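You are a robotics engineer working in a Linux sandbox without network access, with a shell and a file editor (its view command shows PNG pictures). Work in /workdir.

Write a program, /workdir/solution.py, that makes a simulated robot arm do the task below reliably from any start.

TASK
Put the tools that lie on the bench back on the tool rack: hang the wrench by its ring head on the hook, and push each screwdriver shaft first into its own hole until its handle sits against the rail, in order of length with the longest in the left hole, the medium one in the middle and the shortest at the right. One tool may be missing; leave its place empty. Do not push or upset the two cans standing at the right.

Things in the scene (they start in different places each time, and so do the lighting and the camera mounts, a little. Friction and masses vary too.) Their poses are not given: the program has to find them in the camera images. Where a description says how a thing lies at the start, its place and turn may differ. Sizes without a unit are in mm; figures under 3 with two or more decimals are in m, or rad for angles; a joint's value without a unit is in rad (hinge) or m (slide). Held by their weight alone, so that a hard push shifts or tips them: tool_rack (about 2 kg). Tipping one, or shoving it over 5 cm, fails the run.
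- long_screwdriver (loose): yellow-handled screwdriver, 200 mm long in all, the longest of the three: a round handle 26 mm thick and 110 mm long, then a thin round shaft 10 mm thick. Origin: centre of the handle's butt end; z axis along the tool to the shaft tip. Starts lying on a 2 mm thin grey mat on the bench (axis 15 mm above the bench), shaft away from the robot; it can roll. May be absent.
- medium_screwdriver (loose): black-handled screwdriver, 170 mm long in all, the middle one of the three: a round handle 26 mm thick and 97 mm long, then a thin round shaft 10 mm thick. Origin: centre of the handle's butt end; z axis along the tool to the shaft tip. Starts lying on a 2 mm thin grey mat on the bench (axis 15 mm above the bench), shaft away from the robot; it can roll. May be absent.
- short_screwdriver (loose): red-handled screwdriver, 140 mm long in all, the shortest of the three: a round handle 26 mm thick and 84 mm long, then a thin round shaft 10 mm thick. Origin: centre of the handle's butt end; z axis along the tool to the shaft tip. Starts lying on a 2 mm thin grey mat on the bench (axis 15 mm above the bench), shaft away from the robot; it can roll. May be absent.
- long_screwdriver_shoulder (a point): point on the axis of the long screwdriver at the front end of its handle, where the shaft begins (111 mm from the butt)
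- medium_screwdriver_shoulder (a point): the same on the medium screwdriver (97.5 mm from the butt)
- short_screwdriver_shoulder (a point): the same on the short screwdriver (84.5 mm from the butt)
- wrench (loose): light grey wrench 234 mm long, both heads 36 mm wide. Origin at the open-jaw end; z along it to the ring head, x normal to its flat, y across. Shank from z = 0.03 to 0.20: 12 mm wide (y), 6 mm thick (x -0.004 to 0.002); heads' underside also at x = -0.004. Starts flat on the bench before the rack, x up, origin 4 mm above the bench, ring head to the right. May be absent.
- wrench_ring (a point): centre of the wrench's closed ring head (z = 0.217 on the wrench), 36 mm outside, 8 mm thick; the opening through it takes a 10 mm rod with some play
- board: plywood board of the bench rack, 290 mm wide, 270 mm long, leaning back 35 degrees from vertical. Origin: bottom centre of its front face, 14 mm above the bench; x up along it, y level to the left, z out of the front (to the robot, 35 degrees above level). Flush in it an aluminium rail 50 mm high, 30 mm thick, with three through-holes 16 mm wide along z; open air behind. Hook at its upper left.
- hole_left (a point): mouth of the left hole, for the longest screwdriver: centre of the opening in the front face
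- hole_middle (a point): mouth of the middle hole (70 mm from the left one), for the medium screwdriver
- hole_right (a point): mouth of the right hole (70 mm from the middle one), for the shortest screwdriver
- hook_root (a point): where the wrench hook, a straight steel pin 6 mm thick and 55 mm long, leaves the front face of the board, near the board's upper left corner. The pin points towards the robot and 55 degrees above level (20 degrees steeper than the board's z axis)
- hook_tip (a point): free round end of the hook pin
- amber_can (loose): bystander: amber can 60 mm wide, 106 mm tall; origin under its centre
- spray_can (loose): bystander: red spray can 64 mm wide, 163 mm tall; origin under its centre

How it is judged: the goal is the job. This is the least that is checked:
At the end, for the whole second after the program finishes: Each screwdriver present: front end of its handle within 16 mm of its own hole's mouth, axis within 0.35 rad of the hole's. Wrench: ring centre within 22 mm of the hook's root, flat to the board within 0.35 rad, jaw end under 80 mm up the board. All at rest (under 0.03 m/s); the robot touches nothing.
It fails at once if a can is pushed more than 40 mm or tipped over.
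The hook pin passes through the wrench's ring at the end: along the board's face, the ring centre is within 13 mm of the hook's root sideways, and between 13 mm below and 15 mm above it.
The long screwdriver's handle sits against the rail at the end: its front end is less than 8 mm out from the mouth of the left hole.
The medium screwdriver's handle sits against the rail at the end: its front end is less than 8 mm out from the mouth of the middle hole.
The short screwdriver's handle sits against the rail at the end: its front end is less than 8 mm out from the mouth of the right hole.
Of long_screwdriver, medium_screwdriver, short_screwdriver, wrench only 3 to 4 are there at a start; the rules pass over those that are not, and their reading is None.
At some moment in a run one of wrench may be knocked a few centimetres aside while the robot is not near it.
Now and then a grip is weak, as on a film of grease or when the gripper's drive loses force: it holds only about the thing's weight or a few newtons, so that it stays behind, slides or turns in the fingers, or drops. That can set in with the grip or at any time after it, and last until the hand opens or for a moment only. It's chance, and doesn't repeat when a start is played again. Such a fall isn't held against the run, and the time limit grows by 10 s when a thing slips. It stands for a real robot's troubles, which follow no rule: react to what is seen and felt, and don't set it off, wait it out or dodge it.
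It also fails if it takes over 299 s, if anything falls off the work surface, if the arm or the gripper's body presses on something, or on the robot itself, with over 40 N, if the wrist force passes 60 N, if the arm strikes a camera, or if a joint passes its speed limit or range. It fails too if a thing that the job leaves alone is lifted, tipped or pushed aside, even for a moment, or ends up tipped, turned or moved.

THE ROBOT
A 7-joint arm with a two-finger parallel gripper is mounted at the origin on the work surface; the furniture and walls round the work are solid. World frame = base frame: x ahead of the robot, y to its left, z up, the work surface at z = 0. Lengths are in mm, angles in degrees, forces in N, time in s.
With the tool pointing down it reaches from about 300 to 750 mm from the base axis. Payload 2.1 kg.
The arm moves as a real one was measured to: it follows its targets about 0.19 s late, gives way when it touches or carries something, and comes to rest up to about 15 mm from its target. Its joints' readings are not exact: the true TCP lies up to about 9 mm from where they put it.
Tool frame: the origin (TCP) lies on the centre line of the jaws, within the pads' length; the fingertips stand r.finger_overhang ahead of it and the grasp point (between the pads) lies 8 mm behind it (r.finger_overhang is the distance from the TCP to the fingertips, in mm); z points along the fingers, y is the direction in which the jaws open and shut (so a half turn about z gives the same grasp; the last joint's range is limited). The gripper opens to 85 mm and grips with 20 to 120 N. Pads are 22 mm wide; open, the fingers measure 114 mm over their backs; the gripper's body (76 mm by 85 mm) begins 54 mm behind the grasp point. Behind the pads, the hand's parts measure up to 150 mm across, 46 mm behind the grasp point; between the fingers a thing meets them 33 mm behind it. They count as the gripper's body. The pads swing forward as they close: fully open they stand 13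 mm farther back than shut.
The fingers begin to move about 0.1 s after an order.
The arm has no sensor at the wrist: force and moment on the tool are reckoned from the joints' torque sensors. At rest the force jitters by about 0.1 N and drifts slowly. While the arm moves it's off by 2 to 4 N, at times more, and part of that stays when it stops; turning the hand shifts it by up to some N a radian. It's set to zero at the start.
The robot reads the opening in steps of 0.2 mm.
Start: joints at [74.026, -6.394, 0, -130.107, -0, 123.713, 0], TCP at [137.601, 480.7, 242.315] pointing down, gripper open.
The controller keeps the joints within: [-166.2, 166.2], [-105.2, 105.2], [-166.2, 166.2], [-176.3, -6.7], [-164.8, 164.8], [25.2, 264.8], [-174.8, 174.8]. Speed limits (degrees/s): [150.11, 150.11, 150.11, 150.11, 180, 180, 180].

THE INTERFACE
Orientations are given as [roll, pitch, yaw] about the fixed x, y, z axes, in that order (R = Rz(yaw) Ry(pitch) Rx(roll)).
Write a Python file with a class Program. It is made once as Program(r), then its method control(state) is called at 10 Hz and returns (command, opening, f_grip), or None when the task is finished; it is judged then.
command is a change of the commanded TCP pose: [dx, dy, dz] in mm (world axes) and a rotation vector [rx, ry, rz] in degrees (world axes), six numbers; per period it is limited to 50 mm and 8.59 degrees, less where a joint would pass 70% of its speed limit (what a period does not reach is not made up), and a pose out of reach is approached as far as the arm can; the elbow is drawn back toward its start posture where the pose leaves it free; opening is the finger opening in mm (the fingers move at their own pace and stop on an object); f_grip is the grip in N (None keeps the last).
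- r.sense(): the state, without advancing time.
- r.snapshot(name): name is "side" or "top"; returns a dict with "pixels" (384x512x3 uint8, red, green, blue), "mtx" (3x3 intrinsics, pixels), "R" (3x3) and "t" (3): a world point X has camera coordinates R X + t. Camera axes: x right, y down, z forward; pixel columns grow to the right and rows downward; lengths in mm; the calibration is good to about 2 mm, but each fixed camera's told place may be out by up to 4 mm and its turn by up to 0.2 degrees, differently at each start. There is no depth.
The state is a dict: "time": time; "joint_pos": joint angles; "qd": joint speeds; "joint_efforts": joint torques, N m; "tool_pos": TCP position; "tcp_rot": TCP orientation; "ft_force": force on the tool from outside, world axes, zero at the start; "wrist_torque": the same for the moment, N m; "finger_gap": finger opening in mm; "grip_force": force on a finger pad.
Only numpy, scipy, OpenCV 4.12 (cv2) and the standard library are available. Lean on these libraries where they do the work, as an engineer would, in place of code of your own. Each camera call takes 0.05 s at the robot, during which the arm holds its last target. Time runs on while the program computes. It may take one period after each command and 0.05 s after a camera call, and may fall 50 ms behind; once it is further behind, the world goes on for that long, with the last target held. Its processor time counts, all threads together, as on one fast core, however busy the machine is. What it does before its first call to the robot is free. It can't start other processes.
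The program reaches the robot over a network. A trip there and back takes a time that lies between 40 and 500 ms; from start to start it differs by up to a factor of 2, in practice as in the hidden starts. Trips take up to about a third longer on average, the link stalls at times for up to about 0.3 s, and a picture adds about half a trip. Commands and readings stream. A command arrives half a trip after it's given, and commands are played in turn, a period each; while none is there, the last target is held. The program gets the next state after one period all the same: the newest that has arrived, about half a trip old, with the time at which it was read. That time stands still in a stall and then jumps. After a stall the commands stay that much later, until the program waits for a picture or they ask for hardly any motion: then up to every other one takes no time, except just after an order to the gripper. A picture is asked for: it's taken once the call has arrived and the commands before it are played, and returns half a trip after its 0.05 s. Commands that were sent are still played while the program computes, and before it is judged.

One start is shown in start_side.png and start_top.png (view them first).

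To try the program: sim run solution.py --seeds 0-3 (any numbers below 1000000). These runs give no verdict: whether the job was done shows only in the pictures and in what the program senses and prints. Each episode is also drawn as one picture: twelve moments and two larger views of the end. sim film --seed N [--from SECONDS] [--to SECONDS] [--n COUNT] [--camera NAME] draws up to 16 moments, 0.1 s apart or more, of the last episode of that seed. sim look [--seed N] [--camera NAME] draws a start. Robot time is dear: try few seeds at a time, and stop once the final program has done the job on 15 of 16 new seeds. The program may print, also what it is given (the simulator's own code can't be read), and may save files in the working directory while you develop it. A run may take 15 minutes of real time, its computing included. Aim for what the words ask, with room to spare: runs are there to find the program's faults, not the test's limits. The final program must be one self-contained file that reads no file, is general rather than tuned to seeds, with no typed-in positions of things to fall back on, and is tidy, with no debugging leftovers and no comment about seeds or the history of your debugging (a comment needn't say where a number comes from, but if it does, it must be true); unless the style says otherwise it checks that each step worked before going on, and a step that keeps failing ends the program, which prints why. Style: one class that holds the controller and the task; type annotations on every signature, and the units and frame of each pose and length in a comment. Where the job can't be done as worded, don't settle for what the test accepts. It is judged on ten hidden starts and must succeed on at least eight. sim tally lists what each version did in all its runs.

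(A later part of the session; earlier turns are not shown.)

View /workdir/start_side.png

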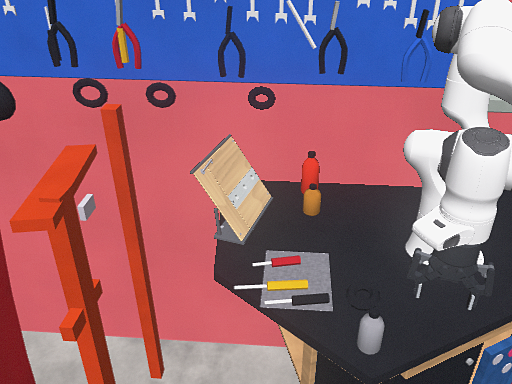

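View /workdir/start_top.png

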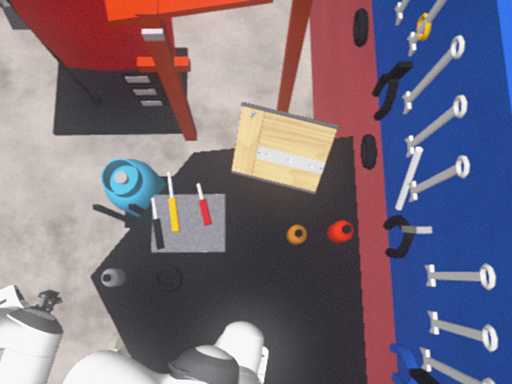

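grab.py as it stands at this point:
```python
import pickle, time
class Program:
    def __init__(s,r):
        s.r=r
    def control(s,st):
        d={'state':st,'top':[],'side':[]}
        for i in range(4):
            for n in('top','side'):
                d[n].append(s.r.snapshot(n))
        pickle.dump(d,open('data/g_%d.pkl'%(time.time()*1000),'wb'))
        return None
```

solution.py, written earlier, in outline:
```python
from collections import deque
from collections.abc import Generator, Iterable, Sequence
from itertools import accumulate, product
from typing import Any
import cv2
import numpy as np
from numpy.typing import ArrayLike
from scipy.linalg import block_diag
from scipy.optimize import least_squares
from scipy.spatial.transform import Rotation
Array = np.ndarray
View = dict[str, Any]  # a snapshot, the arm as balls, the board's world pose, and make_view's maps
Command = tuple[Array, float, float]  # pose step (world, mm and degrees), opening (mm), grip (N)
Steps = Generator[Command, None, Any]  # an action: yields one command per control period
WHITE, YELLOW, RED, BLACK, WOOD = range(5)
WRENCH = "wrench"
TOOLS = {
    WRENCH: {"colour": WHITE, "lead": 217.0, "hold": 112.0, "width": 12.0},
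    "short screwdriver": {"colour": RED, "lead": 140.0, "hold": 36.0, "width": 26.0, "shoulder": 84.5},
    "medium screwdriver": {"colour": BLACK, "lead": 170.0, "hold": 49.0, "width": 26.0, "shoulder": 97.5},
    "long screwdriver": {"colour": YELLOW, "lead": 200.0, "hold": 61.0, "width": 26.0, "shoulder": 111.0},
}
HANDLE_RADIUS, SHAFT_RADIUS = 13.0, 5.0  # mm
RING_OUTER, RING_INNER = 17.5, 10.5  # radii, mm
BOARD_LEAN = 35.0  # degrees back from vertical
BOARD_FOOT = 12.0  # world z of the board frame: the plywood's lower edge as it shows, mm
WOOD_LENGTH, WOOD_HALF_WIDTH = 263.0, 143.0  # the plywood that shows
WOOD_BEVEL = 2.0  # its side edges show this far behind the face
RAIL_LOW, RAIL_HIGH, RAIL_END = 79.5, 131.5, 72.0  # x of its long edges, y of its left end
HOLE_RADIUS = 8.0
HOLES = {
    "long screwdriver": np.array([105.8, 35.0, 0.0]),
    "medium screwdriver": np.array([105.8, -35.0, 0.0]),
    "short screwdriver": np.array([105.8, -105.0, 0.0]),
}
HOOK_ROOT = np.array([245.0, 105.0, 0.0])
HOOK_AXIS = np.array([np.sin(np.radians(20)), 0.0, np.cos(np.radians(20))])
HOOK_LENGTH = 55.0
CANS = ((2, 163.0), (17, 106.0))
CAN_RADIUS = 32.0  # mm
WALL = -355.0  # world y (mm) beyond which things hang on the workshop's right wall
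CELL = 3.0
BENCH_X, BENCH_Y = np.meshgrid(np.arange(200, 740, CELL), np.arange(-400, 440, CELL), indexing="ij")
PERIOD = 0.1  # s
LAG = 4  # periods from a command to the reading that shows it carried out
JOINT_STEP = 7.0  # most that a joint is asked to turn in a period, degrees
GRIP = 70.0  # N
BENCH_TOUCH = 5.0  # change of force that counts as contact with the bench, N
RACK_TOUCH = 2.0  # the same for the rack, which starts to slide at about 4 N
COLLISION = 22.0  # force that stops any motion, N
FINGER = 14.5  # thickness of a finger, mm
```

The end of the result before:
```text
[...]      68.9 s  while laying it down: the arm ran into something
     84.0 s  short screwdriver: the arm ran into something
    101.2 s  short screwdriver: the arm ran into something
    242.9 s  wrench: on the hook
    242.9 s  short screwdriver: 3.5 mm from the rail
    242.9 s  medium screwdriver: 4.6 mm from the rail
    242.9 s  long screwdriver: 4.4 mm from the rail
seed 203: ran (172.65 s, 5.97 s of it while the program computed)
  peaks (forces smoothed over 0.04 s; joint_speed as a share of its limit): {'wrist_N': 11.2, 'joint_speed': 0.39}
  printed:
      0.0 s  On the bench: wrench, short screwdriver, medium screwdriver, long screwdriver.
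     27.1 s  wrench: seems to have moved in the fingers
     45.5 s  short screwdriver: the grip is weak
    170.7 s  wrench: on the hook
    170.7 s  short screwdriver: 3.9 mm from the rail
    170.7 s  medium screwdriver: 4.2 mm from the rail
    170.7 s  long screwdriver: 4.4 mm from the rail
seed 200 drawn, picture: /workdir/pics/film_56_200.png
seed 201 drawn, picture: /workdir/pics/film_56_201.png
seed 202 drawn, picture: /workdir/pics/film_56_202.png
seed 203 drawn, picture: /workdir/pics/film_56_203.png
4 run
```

```bash
cd /workdir && sim film --seed 202 --from 54 --to 72 --n 12 --camera side; sim film --seed 202 --from 54 --to 104 --n 16 --camera top; sim tally | tail -1
```

View /workdir/pics/film_56_202.png

```text
picture: /workdir/pics/part_3_202.png
picture: /workdir/pics/part_4_202.png
version 13, solution.py as it stands: 5 runs, on seeds 114,200-203; peak wrist force 34 N, highest fall 25 mm, largest shift of a thing to be left alone 239 mm
```

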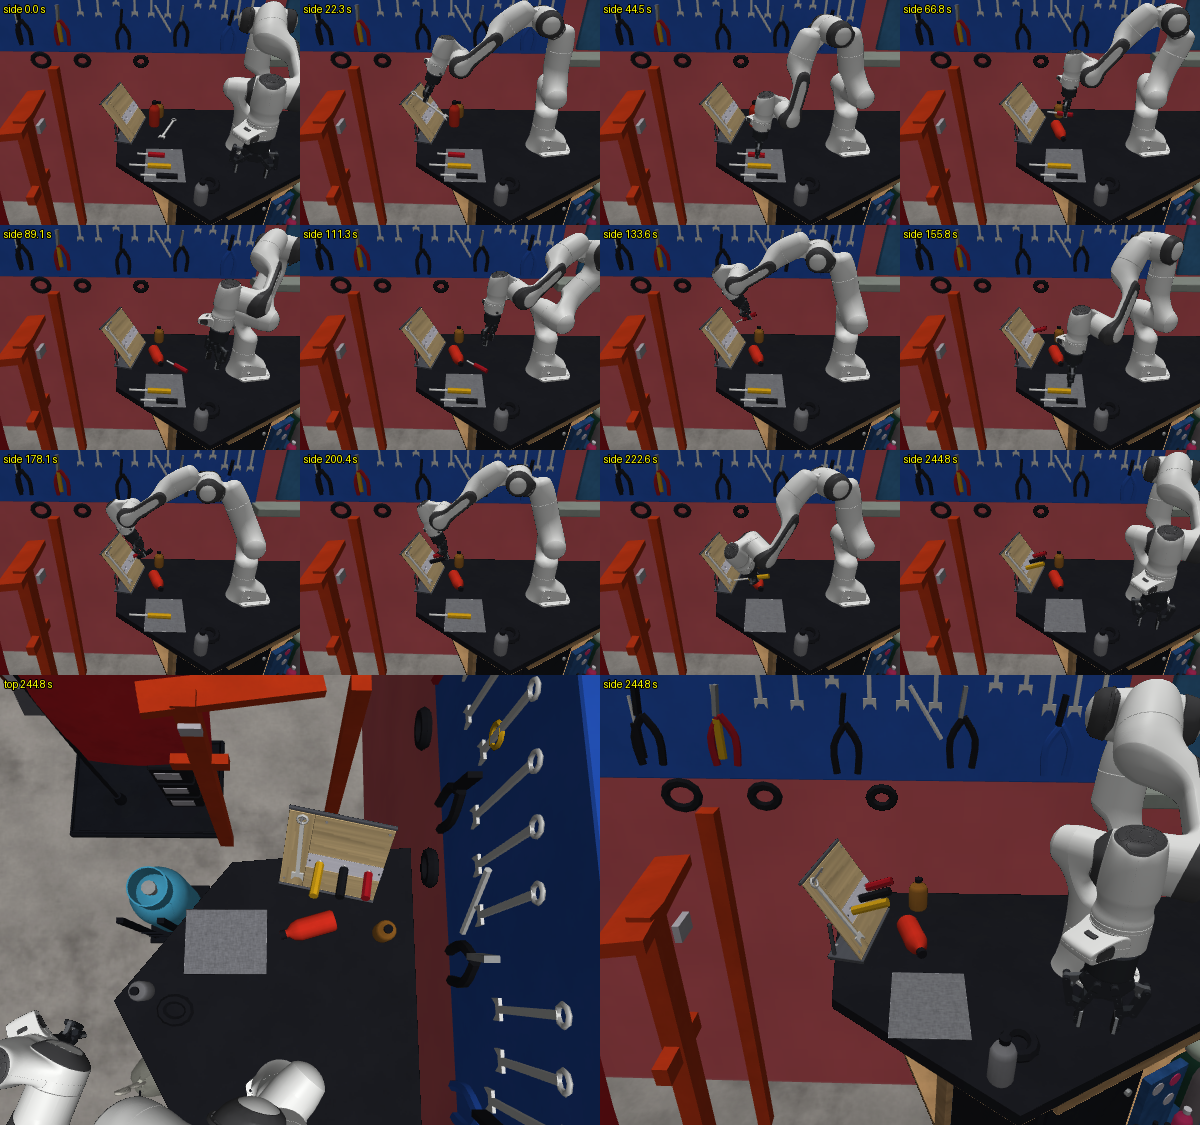

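View /workdir/pics/part_3_202.png

```bash
cd /workdir && sim run grab.py --seeds 202 | head -1; mv data/g_*.pkl data/s202.pkl
cat > t5.py <<'E'
import pickle,sys,glob
from solution import *
np.set_printoptions(precision=0,suppress=True)
for s in sorted(int(f[6:-4]) for f in glob.glob('data/s*.pkl')):
    d=pickle.load(open(f'data/s{s}.pkl','rb'))
    V=[make_view(dict(d[n][0],arm=np.array([[0,0,0,1.]])),None) for n in('top','side')]
    pl,er=fit_board(V,guess_board(V[0]),1); B=board_pose(*pl);V=[corrected(dict(v,board=B),e) for v,e in zip(V,er)]
    C=find_cans(V[0]); F=np.linalg.inv(pose((*pl[:2],0),pl[2]*Z))
    print(s,pl,*C,'rel',*[apply(F,c) for c in C])
    if s==202:
        ims=[]
        for v in V:
            im=cv2.resize(v['pixels'][...,::-1],None,fx=4,fy=4,interpolation=cv2.INTER_CUBIC)
            for c in C:
                for z in (0,c[2]-32,c[2]):
                    for a in np.linspace(0,6.28,30):
                        p=project(v,np.array([c[0]+32*np.cos(a),c[1]+32*np.sin(a),z]));cv2.circle(im,tuple((p*4+1.5).astype(int)),1,(0,255,0),-1)
            p=(project(v,C[0])*4).astype(int);ims.append(im[p[1]-350:p[1]+350,p[0]-400:p[0]+300])
        cv2.imwrite('pics/a.png',np.hstack(ims))
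E
python3 t5.py
```

View /workdir/pics/a.png

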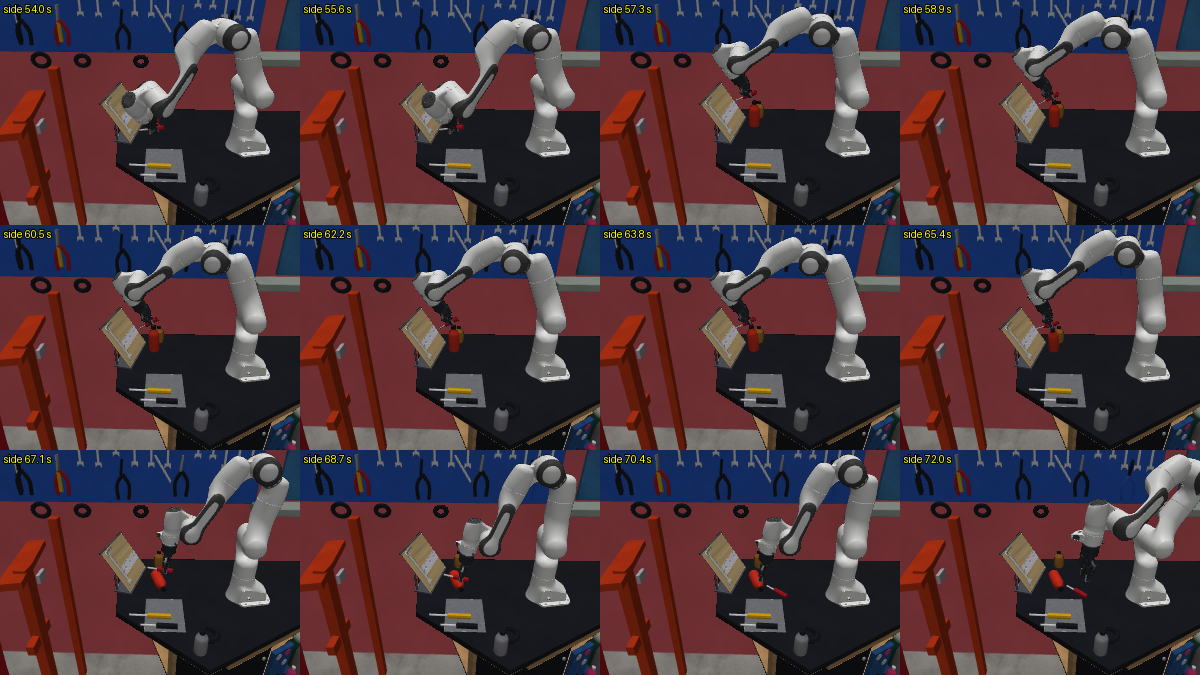

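```text
seed 202: ran (3.03 s)
0 [ 562. -140.  -25.] [ 386. -187.  163.] [ 400. -313.  106.] rel [-141. -116.  163.] [ -76. -225.  106.]
1 [ 555. -106.  -10.] [ 293. -268.  163.] [ 418. -312.  106.] rel [-230. -205.  163.] [-101. -226.  106.]
2 [ 551. -138.  -23.] [ 228. -201.  163.] [ 433. -320.  106.] rel [-272. -186.  163.] [ -36. -214.  106.]
3 [ 540. -144.  -16.] [ 303. -292.  163.] [ 449. -334.  106.] rel [-189. -206.  163.] [ -37. -207.  106.]
4 [ 573. -130.  -24.] [ 325. -288.  163.] [ 427. -314.  106.] rel [-163. -244.  163.] [ -60. -227.  106.]
5 [ 568. -118.  -20.] [ 306. -315.  163.] [ 393. -304.  106.] rel [-177. -277.  163.] [-100. -236.  106.]
6 [ 558. -137.  -19.] [ 301. -282.  163.] [ 454. -344.  106.] rel [-196. -221.  163.] [ -31. -230.  106.]
7 [ 561. -112.  -21.] [ 321. -277.  163.] [ 466. -320.  106.] rel [-164. -241.  163.] [ -13. -229.  106.]
8 [ 549. -111.  -12.] [ 293. -271.  163.] [ 452. -315.  106.] rel [-216. -212.  163.] [ -51. -220.  106.]
9 [ 575. -138.  -12.] [ 343. -315.  163.] [ 454. -336.  106.] rel [-188. -223.  163.] [ -76. -219.  106.]
10 [ 575. -143.  -23.] [ 293. -307.  163.] [ 421. -323.  106.] rel [-197. -260.  163.] [ -73. -226.  106.]
11 [ 543. -132.  -25.] [ 325. -293.  163.] [ 440. -328.  106.] rel [-131. -237.  163.] [ -12. -220.  106.]
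12 [ 547. -110.  -22.] [ 342. -287.  163.] [ 448. -324.  106.] rel [-123. -241.  163.] [ -11. -236.  106.]
13 [ 573. -115.  -21.] [ 341. -260.  163.] [ 432. -330.  106.] rel [-166. -217.  163.] [ -56. -251.  106.]
14 [ 571. -132.  -11.] [ 434. -311.  163.] [ 479. -205.  106.] rel [-100. -202.  163.] [-76. -89. 106.]
15 [ 564. -115.  -24.] [ 325. -320.  163.] [ 433. -330.  106.] rel [-134. -285.  163.] [ -31. -250.  106.]
106 [ 576. -153.  -18.] [ 286. -296.  163.] [ 420. -293.  106.] rel [-233. -224.  163.] [-107. -181.  106.]
114 [ 563. -150.  -14.] [ 275. -284.  163.] [ 402. -326.  106.] rel [-249. -198.  163.] [-115. -209.  106.]
202 [ 552. -132.  -14.] [ 457. -192.  163.] [ 433. -301.  106.] rel [-78. -82. 163.] [ -75. -193.  106.]
```

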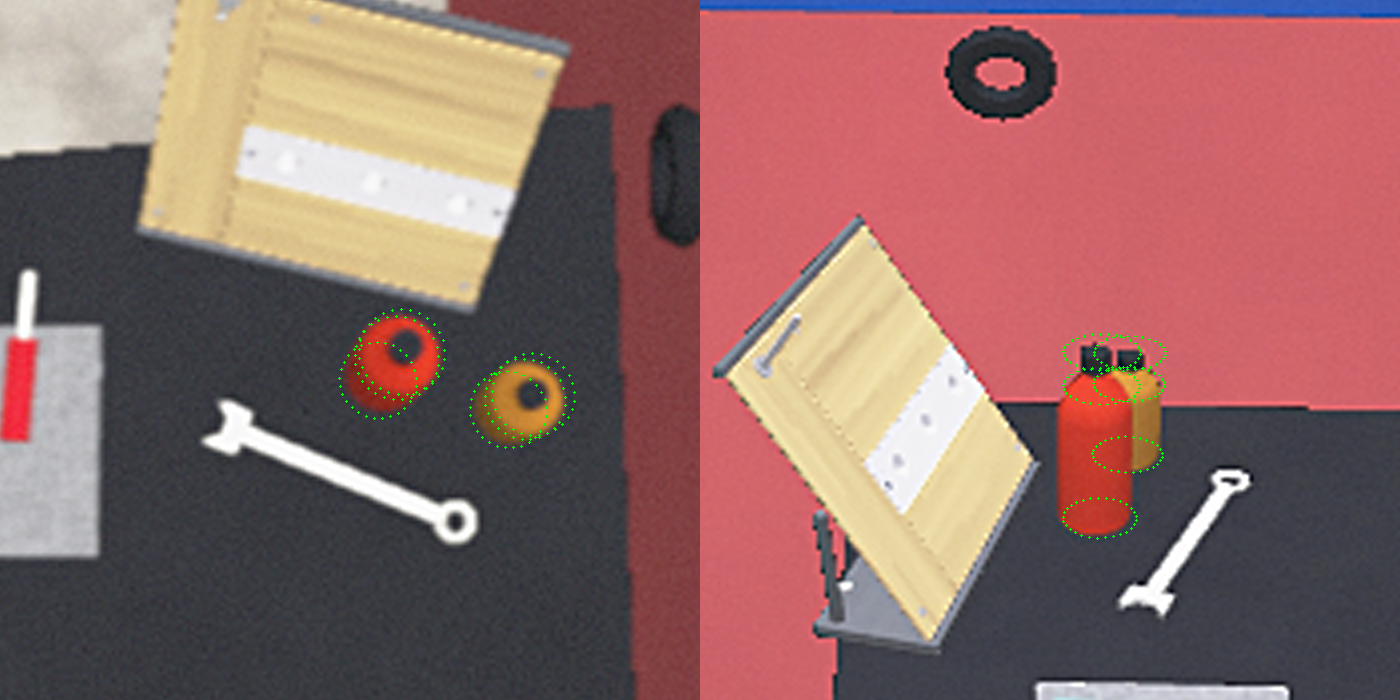

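```bash
cd /workdir && cat devtail.py lg.py; for a in "61 62.5" "63.3 64.0"; do set -- $a; sim film --seed 202 --from $1 --to $2 --n 2 --camera side; done; python3 -c "
import cv2,glob;print([(f,cv2.imread(f).shape) for f in glob.glob('pics/part_*_202.png')])"; grep -rn overhang *.py *.txt | head -3
```

```text

import pickle as _pk, time as _tm, sys as _sys
np.set_printoptions(precision=1,suppress=True,linewidth=200)
_P=Program; _ft=fit_tool; _SC=[]
def fit_tool(*a):
    o=_ft(*a); _SC.append(round(o[1],2)); return o
class Program(_P):
    def __init__(s,r):
        s.log=[];s.looks=[];s.fn='data/r_%d.pkl'%(_tm.time()*1e6);print('FILE',s.fn);super().__init__(r)
    def stack(s):
        g=s.steps;o=[]
        while g is not None: o.append(g.gi_code.co_name); g=g.gi_yieldfrom
        return '/'.join(dict.fromkeys(o[1:-1]))
    def dump(s): _pk.dump(dict(log=s.log,looks=s.looks,empty=s.empty),open(s.fn,'wb'))
    def control(s,st):
        c=super().control(st)
        s.log.append(dict(st,goal=s.goal,hand=s.hand,bias=s.bias.copy(),err=s.error.copy(),w=s.stack(),o=s.opening))
        if c is None or len(s.log)%100==0: s.dump()
        return c
    def look(s):
        v=super().look(); s.looks.append(dict(t=s.state['time'],v=[dict({k:x[k] for k in('pixels','mtx','R','t','arm')},hand=s.hand) for x in v],board=s.board,tools={})); return v
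    def learn(s,tool,pivot,I):
        e=s.hand@s.held;p=s.work_point();z=difference(np.linalg.inv(e@pose(pivot))@tool@pose(pivot),np.eye(4))
        m=super().learn(tool,pivot,I)
        r=difference(np.linalg.inv(s.hand@s.held@pose(pivot))@tool@pose(pivot),np.eye(4))
        s.looks[-1].update(tools={s.holding:s.hand@s.held},prior=e)
        tgt=HOLES.get(s.holding,HOOK_ROOT+55*HOOK_AXIS)
        s.say(f'  meas {_SC[-1]} dtip {e[:3,:3].T@(s.work_point()-p)} chi {z@I@z:.0f}>{r@I@r:.0f} droop {s.droop():.1f} at {apply(np.linalg.inv(s.board),s.work_point())-tgt} f {s.state["grip_force"]:.0f}'); return m
    def survey(s):
        _SC.clear();b=s.board;super().survey(); s.looks[-1]['tools']={**s.loose,**s.racked}
        B=np.linalg.inv(s.board)
        s.say(f'  survey {_SC[:len(s.names)]} q {s.offsets} dB {abs(difference(s.board,b)).max():.1f} '+' '.join(f'{n[:3]}{apply(B@T,racked_pose(n,s.board)[1])}{np.degrees(np.arccos(min(1,T[:3,2]@racked_pose(n,s.board)[0][:3,2]))):.0f}d' for n,T in s.racked.items())+' | '+' '.join(f'{n[:3]}{T[:2,3].round()}{heading(T[:3,2]):.0f}d' for n,T in s.loose.items()))
import pickle,sys,numpy as np
np.set_printoptions(precision=1,suppress=True,linewidth=200)
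d=pickle.load(open(f'data/run{sys.argv[1]}.pkl','rb'));a,b,k=map(float,sys.argv[2:5])
for l in [l for l in d['log'] if a<=l['time']<=b][::int(k)]: print('%.1f'%l['time'],l['w'],l['tool_pos'],'e',l['err'][:3],'b',l['bias'][:3],'F',l['ft_force'],'%.1f %.0f'%(l['finger_gap'],l['grip_force']),l['joint_pos'].round() if len(sys.argv)>5 else '')
picture: /workdir/pics/part_5_202.png
picture: /workdir/pics/part_6_202.png
[('pics/part_3_202.png', (675, 1200, 3)), ('pics/part_5_202.png', (450, 1200, 3)), ('pics/part_6_202.png', (450, 1200, 3)), ('pics/part_4_202.png', (900, 1200, 3))]
```

```bash
cd /workdir && python3 -c "
import cv2,numpy as np
o=[]
for f in (5,6):
    im=cv2.imread(f'pics/part_{f}_202.png')
    for k in (0,600): o.append(cv2.resize(im[140:260,k+240:k+340],None,fx=4.5,fy=4.5,interpolation=cv2.INTER_CUBIC))
cv2.imwrite('pics/a.png',(255*(np.hstack(o)/255)**0.55).astype(np.uint8))"; python3 lg.py 7 55 72 5 j
```

View /workdir/pics/a.png

```text
55.1 insert/show/move [469.7  47.  124.8] e [ 5.3 -4.6  2.1] b [0.1 0.1 0. ] F [-0.8 -2.3 -0.7] 23.8 69 [  13.   -2.   -5. -146.  -17.  149.   41.]
55.6 insert/show/move [465.3  41.7 128.4] e [10.  -0.9 -4.5] b [0.1 0.1 0. ] F [ 0.  -1.7 -0.5] 23.8 69 [  14.    6.   -2. -133.  -19.  126.   44.]
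56.1 insert/show/measure_held/come_to_rest [468.7  43.  123.7] e [ 7.4 -1.7 -0.3] b [0.1 0.1 0. ] F [-0.5 -0.9 -0.2] 23.8 69 [  18.   21.   -1. -114.  -22.  103.   44.]
56.6 insert/show/measure_held/come_to_rest [475.6  43.8 118.8] e [ 1.5 -2.2  6.8] b [0.1 0.1 0. ] F [-0.9 -0.9 -1. ] 23.8 69 [  19.   25.   -2. -110.  -22.  100.   43.]
57.5 insert/move [476.8  42.1 120.6] e [-0.1 -0.4  4.5] b [0.1 0.1 0. ] F [-0.2 -0.3 -1. ] 23.8 69 [  21.   25.   -4. -110.  -22.  100.   43.]
58.0 insert/move [483.9  21.2 129.1] e [-3.7  3.7  6.7] b [0. 0. 0.] F [-0.5 -0.6 -1.5] 23.8 69 [  20.   24.   -6. -110.  -21.  100.   38.]
58.5 insert/move [501.2 -57.3 175.1] e [-6.4  9.7  3.7] b [0. 0. 0.] F [ 0.5 -1.8 -1.1] 23.8 69 [  10.   20.   -9. -106.  -14.   98.   21.]
59.0 insert/move [ 507.5 -128.1  224.2] e [ 1.1  7.2 -2.8] b [0. 0. 0.] F [ 0.2 -2.7 -1. ] 23.8 69 [ -0.  21. -11. -97.  -6.  90.   7.]
59.5 insert/move [ 511.7 -142.5  226.6] e [-0.3  3.8  4. ] b [0. 0. 0.] F [-0.1 -2.3  0.2] 23.8 69 [ -3.  23. -11. -92.  -4.  87.   5.]
60.0 insert/thread/line_up/move [ 492.7 -134.4  186.8] e [-1.4  1.9  6.3] b [0. 0. 0.] F [ 0.2 -2.3 -1.8] 23.8 69 [ -4.  23.  -9. -99.  -4.  91.   5.]
60.5 insert/thread/line_up/measure_held/come_to_rest [ 492.7 -133.6  179.5] e [ 3.  -1.   2.3] b [0. 0. 0.] F [-0.9 -2.4 -1.4] 23.8 69 [ -5.  23.  -8. -99.  -4.  92.   5.]
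61.0 insert/thread/line_up/measure_held/come_to_rest [ 494.7 -134.1  176.1] e [ 6.3 -2.5  1.6] b [0. 0. 0.] F [-0.5 -2.6 -1.5] 23.8 69 [ -6.  24.  -7. -99.  -4.  93.   5.]
62.0 insert/thread/line_up/move [ 495.3 -133.   175.9] e [ 5.6 -3.5  1.8] b [0. 0. 0.] F [-0.2 -2.6 -2.1] 23.8 69 [ -7.  24.  -6. -99.  -4.  93.   5.]
62.5 insert/thread/line_up/settle [ 496.3 -132.9  176.1] e [ 1.7 -2.5  3.5] b [ 1.9 -2.3  3.2] F [-0.3 -2.7 -1.8] 23.8 69 [ -7.  24.  -6. -99.  -4.  93.   5.]
63.0 insert/thread/push [ 498.8 -134.5  178.1] e [-0.2 -1.1  0.2] b [ 2.1 -3.5  4. ] F [-0.6 -3.2 -1.1] 23.8 69 [ -7.  24.  -5. -99.  -4.  93.   5.]
63.5 insert/thread/push [ 500.3 -136.3  177.5] e [-0.3  0.3 -0.5] b [ 1.7 -4.   3.8] F [ 0.1 -2.5 -0.2] 23.8 69 [ -8.  24.  -5. -98.  -4.  93.   6.]
64.0 insert/thread/push [ 504.8 -138.2  173.2] e [0.2 0.5 0.1] b [ 1.8 -3.7  3.7] F [-0.3 -1.5 -1.3] 23.8 69 [ -8.  25.  -5. -97.  -4.  93.   6.]
64.5 insert/thread/push [ 510.2 -139.8  169.4] e [-0.   0.2 -0.1] b [ 1.9 -3.5  3.7] F [-0.7 -2.2 -0.9] 23.8 69 [ -8.  26.  -5. -96.  -4.  93.   6.]
65.0 insert/thread/push [ 515.5 -141.6  165.5] e [-0.1  0.1 -0.2] b [ 1.8 -3.4  3.6] F [-0.7 -2.9 -0.8] 23.8 69 [ -9.  27.  -5. -95.  -4.  93.   6.]
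65.5 insert/thread/push [ 520.7 -143.4  161.4] e [-0.1  0.1 -0.2] b [ 1.7 -3.3  3.5] F [-1.3 -2.9 -0.9] 23.8 69 [ -9.  29.  -4. -93.  -4.  93.   6.]
66.0 insert/thread/push [ 525.9 -145.2  157.4] e [-0.2  0.1 -0.3] b [ 1.6 -3.3  3.3] F [-1.2 -1.8 -1.5] 23.8 69 [ -9.  30.  -4. -92.  -4.  93.   6.]
66.5 insert/thread/measure_held/come_to_rest [ 531.2 -147.1  153.2] e [ 1.1 -0.3 -1.2] b [ 1.6 -3.2  3.2] F [-0.8 -2.6 -0.9] 23.8 69 [ -9.  31.  -4. -91.  -4.  93.   6.]
67.0 insert/push [ 532.8 -147.6  152.2] e [-0.3  0.1 -0.5] b [ 1.6 -3.2  3.2] F [-1.1 -2.  -1.2] 23.8 69 [ -9.  31.  -4. -90.  -4.  93.   6.]
67.8 insert/push [ 534.6 -148.2  151.1] e [-0.5  0.1 -0.7] b [ 1.1 -3.1  2.5] F [-1.  -2.7 -1. ] 23.8 69 [ -9.  32.  -4. -90.  -4.  93.   6.]
68.3 insert/push [ 543.8 -151.6  142.3] e [0.3 0.2 0.3] b [ 1.2 -3.   2.5] F [-0.9 -2.3 -1.4] 23.8 69 [ -9.  34.  -4. -88.  -4.  93.   6.]
68.8 insert/push [ 554.9 -155.4  134.5] e [-0.2  0.2 -0.4] b [ 1.1 -2.8  2.4] F [-0.6 -1.9 -0.6] 23.8 69 [ -9.  36.  -4. -85.  -4.  93.   6.]
69.3 insert/push [ 564.  -158.7  127.5] e [0.2 0.4 0.1] b [ 1.1 -2.7  2.3] F [-0.7 -2.8 -0.1] 23.8 69 [ -9.  39.  -4. -81.  -4.  92.   6.]
69.8 insert/push [ 572.2 -161.7  121.4] e [0.6 0.7 0.4] b [ 1.4 -2.3  2.5] F [-0.  -2.2 -0.8] 23.8 69 [-10.  42.  -4. -78.  -4.  91.   6.]
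70.3 insert/push [ 576.9 -163.4  118.9] e [0.4 0.9 0. ] b [ 1.7 -1.6  2.6] F [-1.7 -1.7 -0.3] 23.8 69 [-10.  43.  -4. -76.  -4.  90.   6.]
70.8 insert/measure_held/come_to_rest [ 577.3 -163.4  119.2] e [ 4.5 -0.4 -1.8] b [ 2.1 -0.6  3.2] F [-3.6 -0.7  0.7] 23.8 69 [-10.  44.  -4. -74.  -4.  88.   6.]
71.6 insert/move [ 577.3 -163.4  119.3] e [1.1 0.9 1. ] b [ 1.9 -0.5  2.7] F [-3.1 -0.3  1. ] 23.8 69 [-10.  44.  -4. -74.  -4.  88.   6.]
```

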